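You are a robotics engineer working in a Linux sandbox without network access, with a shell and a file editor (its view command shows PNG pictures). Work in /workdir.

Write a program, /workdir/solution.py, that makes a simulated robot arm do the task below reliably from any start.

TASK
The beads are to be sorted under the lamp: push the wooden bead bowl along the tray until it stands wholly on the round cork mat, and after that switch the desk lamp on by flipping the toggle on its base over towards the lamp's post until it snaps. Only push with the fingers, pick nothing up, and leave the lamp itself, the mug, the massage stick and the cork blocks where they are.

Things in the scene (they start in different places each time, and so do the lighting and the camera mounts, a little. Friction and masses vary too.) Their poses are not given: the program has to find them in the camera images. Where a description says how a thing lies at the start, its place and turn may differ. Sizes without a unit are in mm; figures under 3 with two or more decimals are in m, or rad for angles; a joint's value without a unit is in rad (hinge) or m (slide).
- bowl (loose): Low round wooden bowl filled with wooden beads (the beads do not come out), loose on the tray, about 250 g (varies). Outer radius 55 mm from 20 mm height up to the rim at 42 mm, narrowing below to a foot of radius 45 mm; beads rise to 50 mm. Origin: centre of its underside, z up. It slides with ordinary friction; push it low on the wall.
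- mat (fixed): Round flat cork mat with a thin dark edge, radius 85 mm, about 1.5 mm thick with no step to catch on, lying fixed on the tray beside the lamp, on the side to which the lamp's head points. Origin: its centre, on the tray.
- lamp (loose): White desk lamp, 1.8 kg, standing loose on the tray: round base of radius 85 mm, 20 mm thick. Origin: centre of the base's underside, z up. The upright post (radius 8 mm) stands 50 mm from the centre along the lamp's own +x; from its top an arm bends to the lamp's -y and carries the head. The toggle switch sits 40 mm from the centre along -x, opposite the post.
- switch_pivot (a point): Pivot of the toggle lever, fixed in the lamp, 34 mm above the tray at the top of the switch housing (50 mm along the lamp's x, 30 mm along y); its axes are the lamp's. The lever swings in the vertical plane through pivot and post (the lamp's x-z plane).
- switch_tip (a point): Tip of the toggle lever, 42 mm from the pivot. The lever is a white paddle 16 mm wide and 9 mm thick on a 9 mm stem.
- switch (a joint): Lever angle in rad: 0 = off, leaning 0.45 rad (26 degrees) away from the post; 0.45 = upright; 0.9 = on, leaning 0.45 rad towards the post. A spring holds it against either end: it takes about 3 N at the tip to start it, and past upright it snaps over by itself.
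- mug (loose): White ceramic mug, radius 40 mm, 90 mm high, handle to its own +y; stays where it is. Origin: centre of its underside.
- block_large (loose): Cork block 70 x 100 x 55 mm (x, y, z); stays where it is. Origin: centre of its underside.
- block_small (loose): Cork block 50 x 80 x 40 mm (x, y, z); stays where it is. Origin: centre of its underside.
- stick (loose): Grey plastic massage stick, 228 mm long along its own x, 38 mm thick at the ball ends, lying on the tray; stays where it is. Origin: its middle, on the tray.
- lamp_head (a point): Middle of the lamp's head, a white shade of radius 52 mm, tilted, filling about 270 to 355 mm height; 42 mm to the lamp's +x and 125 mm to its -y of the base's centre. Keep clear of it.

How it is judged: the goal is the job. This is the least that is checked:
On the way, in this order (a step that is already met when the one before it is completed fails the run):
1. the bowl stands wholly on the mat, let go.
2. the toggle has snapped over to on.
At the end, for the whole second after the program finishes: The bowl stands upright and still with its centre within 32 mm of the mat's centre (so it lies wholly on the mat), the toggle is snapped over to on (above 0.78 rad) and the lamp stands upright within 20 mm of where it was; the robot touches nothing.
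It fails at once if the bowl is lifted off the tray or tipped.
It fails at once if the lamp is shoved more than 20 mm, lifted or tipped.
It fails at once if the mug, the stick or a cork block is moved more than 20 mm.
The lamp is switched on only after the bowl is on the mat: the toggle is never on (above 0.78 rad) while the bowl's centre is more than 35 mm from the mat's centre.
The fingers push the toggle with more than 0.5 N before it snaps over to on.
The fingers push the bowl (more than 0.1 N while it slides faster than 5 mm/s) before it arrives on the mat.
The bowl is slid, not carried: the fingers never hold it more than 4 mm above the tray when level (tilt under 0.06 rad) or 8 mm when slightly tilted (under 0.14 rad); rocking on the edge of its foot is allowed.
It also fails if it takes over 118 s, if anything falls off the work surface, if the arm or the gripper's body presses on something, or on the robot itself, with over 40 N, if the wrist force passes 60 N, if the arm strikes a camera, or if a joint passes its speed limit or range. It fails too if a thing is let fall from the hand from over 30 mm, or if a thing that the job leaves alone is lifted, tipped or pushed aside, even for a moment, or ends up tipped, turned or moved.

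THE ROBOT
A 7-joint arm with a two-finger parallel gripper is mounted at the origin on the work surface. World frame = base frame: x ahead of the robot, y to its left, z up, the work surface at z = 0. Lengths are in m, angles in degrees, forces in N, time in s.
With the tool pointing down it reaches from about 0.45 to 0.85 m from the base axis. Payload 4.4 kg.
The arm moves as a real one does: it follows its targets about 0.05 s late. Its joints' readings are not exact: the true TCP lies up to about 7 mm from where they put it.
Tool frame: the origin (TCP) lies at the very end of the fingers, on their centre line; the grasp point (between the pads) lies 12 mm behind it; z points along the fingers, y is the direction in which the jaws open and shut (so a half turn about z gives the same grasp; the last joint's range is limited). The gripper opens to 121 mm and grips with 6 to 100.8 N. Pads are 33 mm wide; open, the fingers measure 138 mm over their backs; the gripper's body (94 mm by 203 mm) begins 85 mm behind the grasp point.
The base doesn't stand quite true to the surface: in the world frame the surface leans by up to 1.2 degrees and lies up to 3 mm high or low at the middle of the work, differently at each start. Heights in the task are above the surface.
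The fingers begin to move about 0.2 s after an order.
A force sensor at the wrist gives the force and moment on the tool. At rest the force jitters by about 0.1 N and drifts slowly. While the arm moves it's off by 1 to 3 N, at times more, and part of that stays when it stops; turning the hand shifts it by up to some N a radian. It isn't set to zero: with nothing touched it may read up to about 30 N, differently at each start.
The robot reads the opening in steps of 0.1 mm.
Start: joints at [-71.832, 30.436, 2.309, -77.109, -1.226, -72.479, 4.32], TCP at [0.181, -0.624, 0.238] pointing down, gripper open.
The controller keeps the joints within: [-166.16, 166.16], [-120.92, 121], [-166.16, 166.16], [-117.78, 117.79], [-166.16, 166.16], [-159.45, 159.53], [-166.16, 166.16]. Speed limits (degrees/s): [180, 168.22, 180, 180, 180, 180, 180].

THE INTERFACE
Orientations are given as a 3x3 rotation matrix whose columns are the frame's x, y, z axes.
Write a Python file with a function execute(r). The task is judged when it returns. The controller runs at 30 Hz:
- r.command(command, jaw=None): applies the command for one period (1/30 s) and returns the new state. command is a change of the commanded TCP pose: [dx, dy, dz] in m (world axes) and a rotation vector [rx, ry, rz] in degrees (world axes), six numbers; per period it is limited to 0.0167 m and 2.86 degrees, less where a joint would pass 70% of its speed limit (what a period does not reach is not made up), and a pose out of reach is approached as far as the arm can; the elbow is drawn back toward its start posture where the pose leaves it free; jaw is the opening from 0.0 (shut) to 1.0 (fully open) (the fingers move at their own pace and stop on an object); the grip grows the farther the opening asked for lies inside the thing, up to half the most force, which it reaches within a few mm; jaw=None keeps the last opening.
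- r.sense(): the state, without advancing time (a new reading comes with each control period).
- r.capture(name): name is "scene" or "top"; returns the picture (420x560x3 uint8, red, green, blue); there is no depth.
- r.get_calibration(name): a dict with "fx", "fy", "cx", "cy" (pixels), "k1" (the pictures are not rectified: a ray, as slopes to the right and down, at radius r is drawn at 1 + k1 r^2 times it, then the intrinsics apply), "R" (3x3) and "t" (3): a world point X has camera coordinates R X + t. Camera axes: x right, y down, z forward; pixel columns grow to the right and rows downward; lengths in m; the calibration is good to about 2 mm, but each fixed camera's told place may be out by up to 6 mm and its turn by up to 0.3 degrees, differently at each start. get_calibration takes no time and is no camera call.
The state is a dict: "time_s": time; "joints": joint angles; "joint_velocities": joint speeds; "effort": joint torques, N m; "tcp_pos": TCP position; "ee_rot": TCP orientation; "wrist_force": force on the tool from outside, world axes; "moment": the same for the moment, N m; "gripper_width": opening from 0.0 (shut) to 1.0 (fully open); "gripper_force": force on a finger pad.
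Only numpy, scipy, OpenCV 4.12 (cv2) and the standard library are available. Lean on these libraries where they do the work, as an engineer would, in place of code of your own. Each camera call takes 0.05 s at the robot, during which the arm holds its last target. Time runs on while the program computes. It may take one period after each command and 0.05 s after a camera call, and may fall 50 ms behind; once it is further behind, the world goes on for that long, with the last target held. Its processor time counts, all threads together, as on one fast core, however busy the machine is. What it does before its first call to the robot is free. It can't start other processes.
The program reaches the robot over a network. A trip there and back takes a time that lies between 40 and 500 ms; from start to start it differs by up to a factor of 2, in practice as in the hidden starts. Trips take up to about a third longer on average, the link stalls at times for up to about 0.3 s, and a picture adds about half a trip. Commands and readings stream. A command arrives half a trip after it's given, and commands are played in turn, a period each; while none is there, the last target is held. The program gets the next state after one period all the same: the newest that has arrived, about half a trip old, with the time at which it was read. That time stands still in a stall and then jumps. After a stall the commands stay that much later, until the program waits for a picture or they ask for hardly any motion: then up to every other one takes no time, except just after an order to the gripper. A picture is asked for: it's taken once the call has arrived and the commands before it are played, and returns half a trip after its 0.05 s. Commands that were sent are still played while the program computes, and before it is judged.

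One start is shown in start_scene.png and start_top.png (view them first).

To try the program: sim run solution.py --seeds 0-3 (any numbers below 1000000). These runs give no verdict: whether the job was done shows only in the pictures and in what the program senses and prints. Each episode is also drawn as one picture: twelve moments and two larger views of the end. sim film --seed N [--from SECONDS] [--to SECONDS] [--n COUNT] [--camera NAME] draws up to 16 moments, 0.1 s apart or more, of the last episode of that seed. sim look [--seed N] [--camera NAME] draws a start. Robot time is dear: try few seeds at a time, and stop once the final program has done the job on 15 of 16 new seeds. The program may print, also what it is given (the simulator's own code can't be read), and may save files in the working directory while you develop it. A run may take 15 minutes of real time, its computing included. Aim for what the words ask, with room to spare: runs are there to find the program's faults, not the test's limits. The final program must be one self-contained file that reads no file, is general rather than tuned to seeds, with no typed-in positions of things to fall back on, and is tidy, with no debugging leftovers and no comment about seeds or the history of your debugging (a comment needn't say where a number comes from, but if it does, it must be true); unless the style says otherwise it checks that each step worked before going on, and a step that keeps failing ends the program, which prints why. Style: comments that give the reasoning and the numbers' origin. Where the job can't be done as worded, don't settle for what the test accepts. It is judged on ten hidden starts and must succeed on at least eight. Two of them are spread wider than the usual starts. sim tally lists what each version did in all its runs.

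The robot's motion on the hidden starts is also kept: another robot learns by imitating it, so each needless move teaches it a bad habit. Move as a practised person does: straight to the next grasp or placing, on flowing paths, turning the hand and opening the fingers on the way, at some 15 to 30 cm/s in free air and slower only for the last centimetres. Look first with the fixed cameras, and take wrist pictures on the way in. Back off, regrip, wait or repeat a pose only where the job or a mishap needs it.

View /workdir/start_scene.png

View /workdir/start_top.png

```bash
cd /workdir; ls -la; sim --help; sim run --help; sim look --help; sim film --help; nproc; python3 -c "import matplotlib"
```

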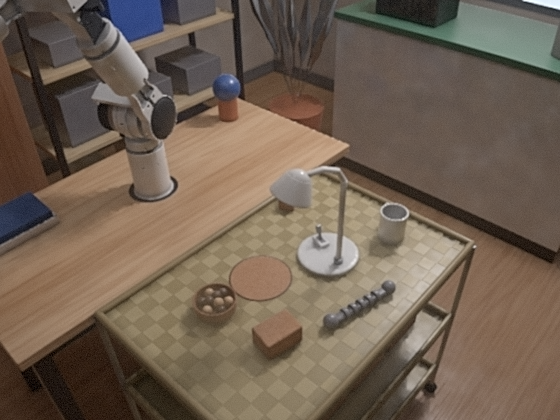

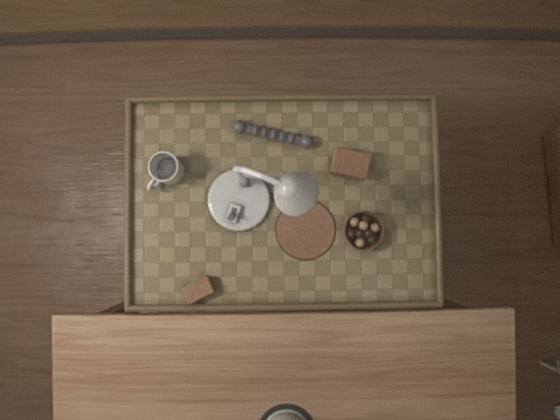

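```text
total 640
drwxr-xr-x  3 agent agent   4096 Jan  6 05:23 .
drwxr-xr-x 23 root  root    4096 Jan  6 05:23 ..
drwxr-xr-x  2 agent agent   4096 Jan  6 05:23 pics
-rw-r--r--  1 agent agent 355803 Jan  1  1970 start_scene.png
-rw-r--r--  1 agent agent 284576 Jan  1  1970 start_top.png
usage: sim [-h] {run,look,film,tally} ...

positional arguments:
  {run,look,film,tally}

options:
  -h, --help            show this help message and exit
usage: sim run [-h] [--seeds SEEDS] [--film] program

positional arguments:
  program

options:
  -h, --help     show this help message and exit
  --seeds SEEDS
  --film
usage: sim look [-h] [--seed SEED] [--camera CAMERA]

options:
  -h, --help       show this help message and exit
  --seed SEED
  --camera CAMERA
usage: sim film [-h] [--seed SEED] [--from START] [--to STOP] [--n N]
                [--camera CAMERA]

options:
  -h, --help       show this help message and exit
  --seed SEED
  --from START
  --to STOP
  --n N
  --camera CAMERA
4
Traceback (most recent call last):
  File "<string>", line 1, in <module>
    import matplotlib
ModuleNotFoundError: No module named 'matplotlib'
```

```bash
cd /workdir; for s in 0 1 2; do sim look --seed $s; done; sim look --seed 0 --camera top; ls pics; sim tally
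```

```text
picture: /workdir/pics/look_1.png
picture: /workdir/pics/look_2.png
picture: /workdir/pics/look_3.png
picture: /workdir/pics/look_4.png
look_1.png
look_2.png
look_3.png
look_4.png
no runs yet
```

View /workdir/pics/look_1.png

View /workdir/pics/look_4.png

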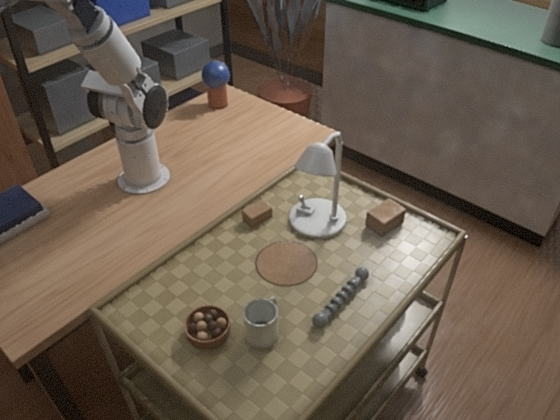

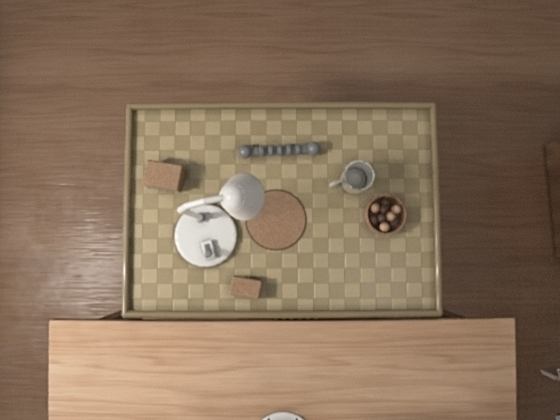

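```bash
cd /workdir; mkdir -p dev/looks; for s in $(seq 0 23); do p=$(sim look --seed $s --camera top | awk '{print $2}'); cp $p dev/looks/top_$s.png; done
python3 -c "
import cv2,numpy as np
ims=[cv2.imread(f'dev/looks/top_{s}.png')[70:340,100:470] for s in range(24)]
for i,m in enumerate(ims): cv2.putText(m,str(i),(3,15),0,.5,(255,255,255))
cv2.imwrite('dev/sheet.png',np.vstack([np.hstack(ims[i*5:i*5+5]) for i in range(4)]))"
```

View /workdir/dev/sheet.png

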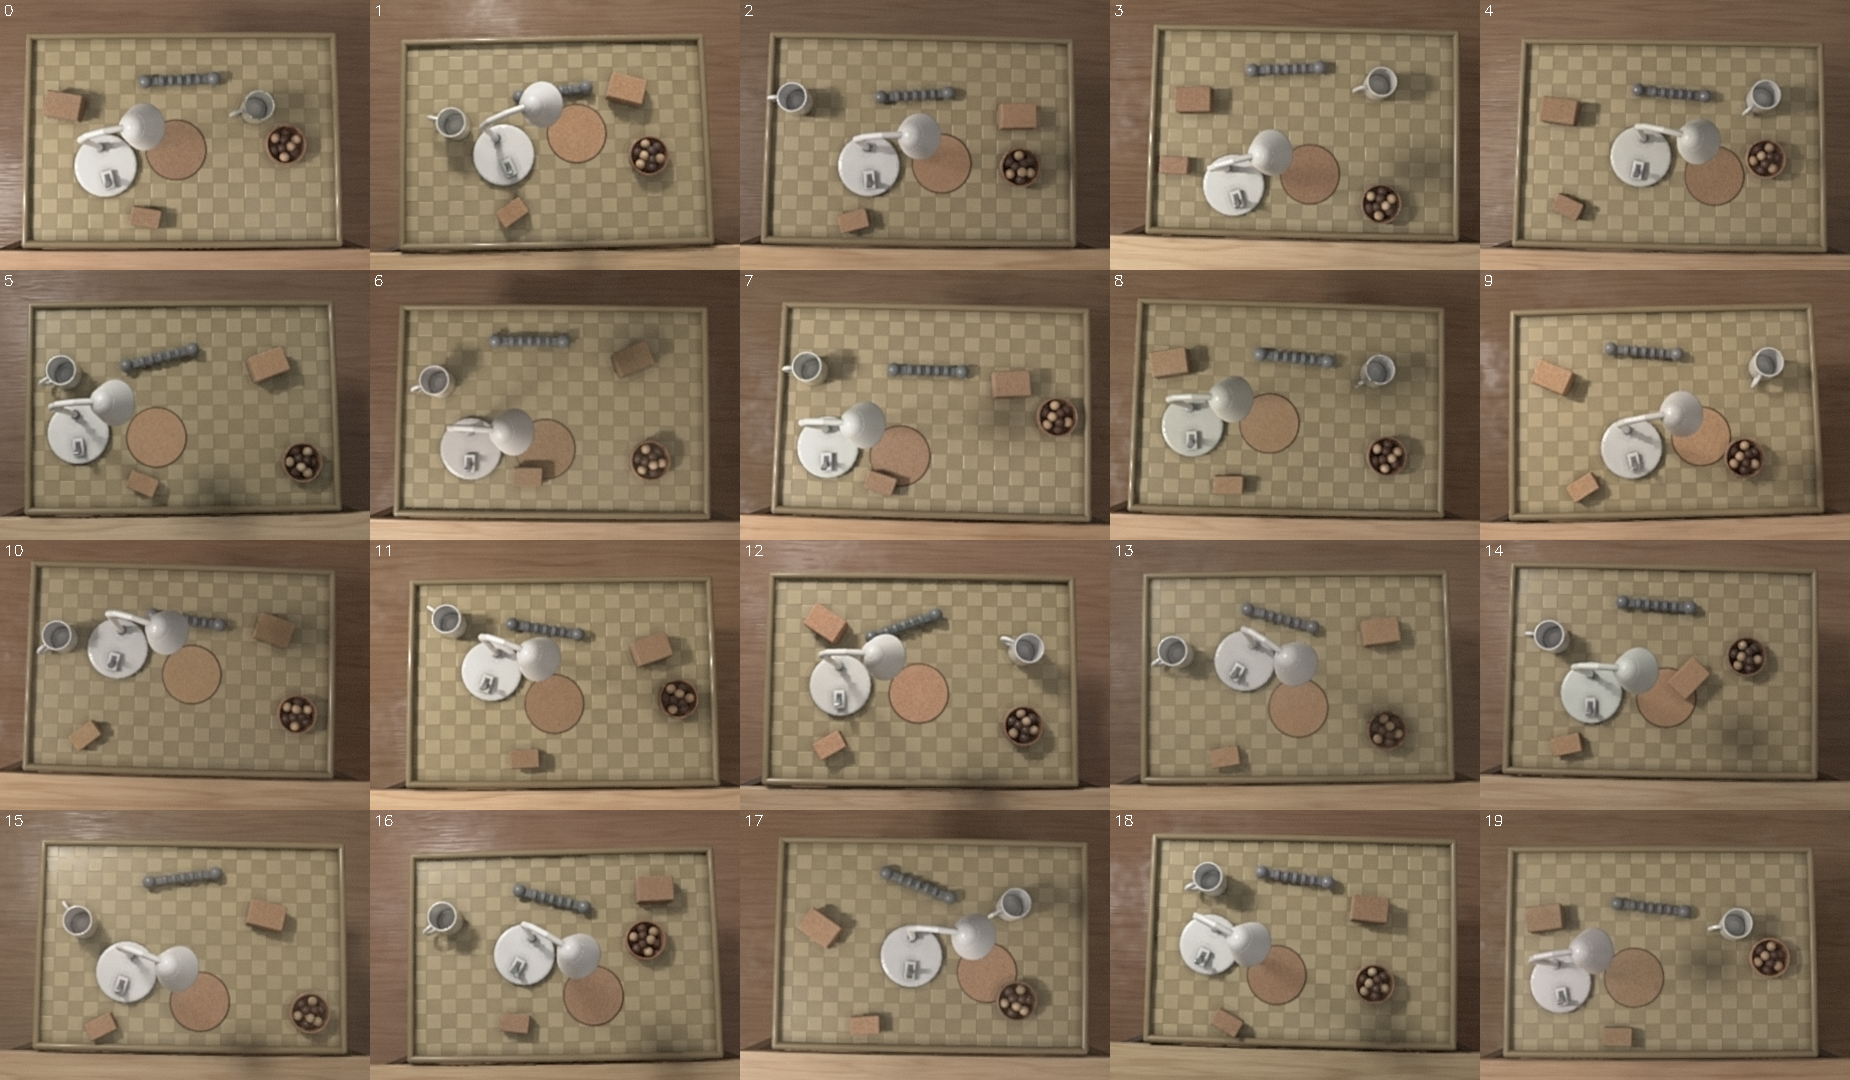

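```bash
cd /workdir; mkdir -p dev/data; cat > dev/grab.py <<'E'
import numpy as np, pickle, time, os
def execute(r):
    d={}
    for n in ('top','scene'):
        d[n]=r.capture(n); d[n+'_cal']=r.get_calibration(n)
        print(n, r.sense()['time_s'])
    d['state']=r.sense()
    k=len(os.listdir('/workdir/dev/data'))
    pickle.dump(d,open('/workdir/dev/data/g%03d.pkl'%k,'wb'))
    print(k)
    if k==0: print(d['top_cal'],d['scene_cal'],d['state'])
E
time sim run dev/grab.py --seeds 0-1; ls dev/data
```

```text
seed 0: ran (2.73 s)
  peaks (forces smoothed over 0.04 s; joint_speed as a share of its limit): {'wrist_N': 0.04, 'joint_speed': 0.0}
  printed:
    top 0.5
    scene 1.2333
    1
seed 1: ran (2.34 s)
  peaks (forces smoothed over 0.04 s; joint_speed as a share of its limit): {'wrist_N': 0.03, 'joint_speed': 0.0}
  printed:
    top 0.35
    scene 0.8917
    0
    {'fx': 481.47795904513384, 'fy': 481.47795904513384, 'cx': 280.69717289658035, 'cy': 207.0495193768191, 'k1': -0.07899089187253966, 'R': array([[-2.01458471e-02, -9.99796396e-01, -1.14502241e-03],
           [-9.96771240e-01,  2.01738975e-02, -7.77181409e-02],
           [ 7.77254168e-02, -4.24372379e-04, -9.96974714e-01]]), 't': array([0.03255503, 0.64131667, 1.30895198])} {'fx': 510.3083878503125, 'fy': 510.3083878503125, 'cx': 290.01553534677817, 'cy': 212.98045698755104, 'k1': -0.11900035719154184, 'R': array([[ 0.77269729,  0.63474558, -0.00607841],
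           [ 0.38933013, -0.48146439, -0.78524779],
           [-0.5013591 ,  0.60439233, -0.61915181]]), 't': array([-0.49654403, -0.08208607,  1.66846764])} {'time_s': 0.8917, 'joints': array([-71.83343335,  30.47462302,   2.31148576, -77.14827229,
            -1.21899083, -72.47985898,   4.32008765]), 'joint_velocities': array([-0.05506341, -0.0458148 ,  0.04266897, -0.08583652,  0.02724987,
            0.00989591,  0.03397727]), 'effort': array([ 7.22703100e-01, -4.60325297e+01, -1.78095384e+00,  1.67934501e+01,
           -9.70802528e-01,  2.64384298e-02, -2.48907734e-03]), 'tcp_pos': array([ 0.18132679, -0.62380881,  0.23776952]), 'ee_rot': array([[ 2.79117236e-01, -9.60256981e-01, -3.15472180e-04],
           [-9.60256040e-01, -2.79117405e-01,  1.34615552e-03],
           [-1.38070901e-03, -7.28011408e-05, -9.99999044e-01]]), 'wrist_force': array([ 0.95940357, -5.5755839 , -2.63494846]), 'moment': array([0.01530515, 0.00492226, 0.00908327]), 'gripper_force': 0.0, 'gripper_width': 1.0001403566710698}
2 run
g000.pkl
g001.pkl

real	0m3.984s
user	0m0.034s
sys	0m0.015s
```

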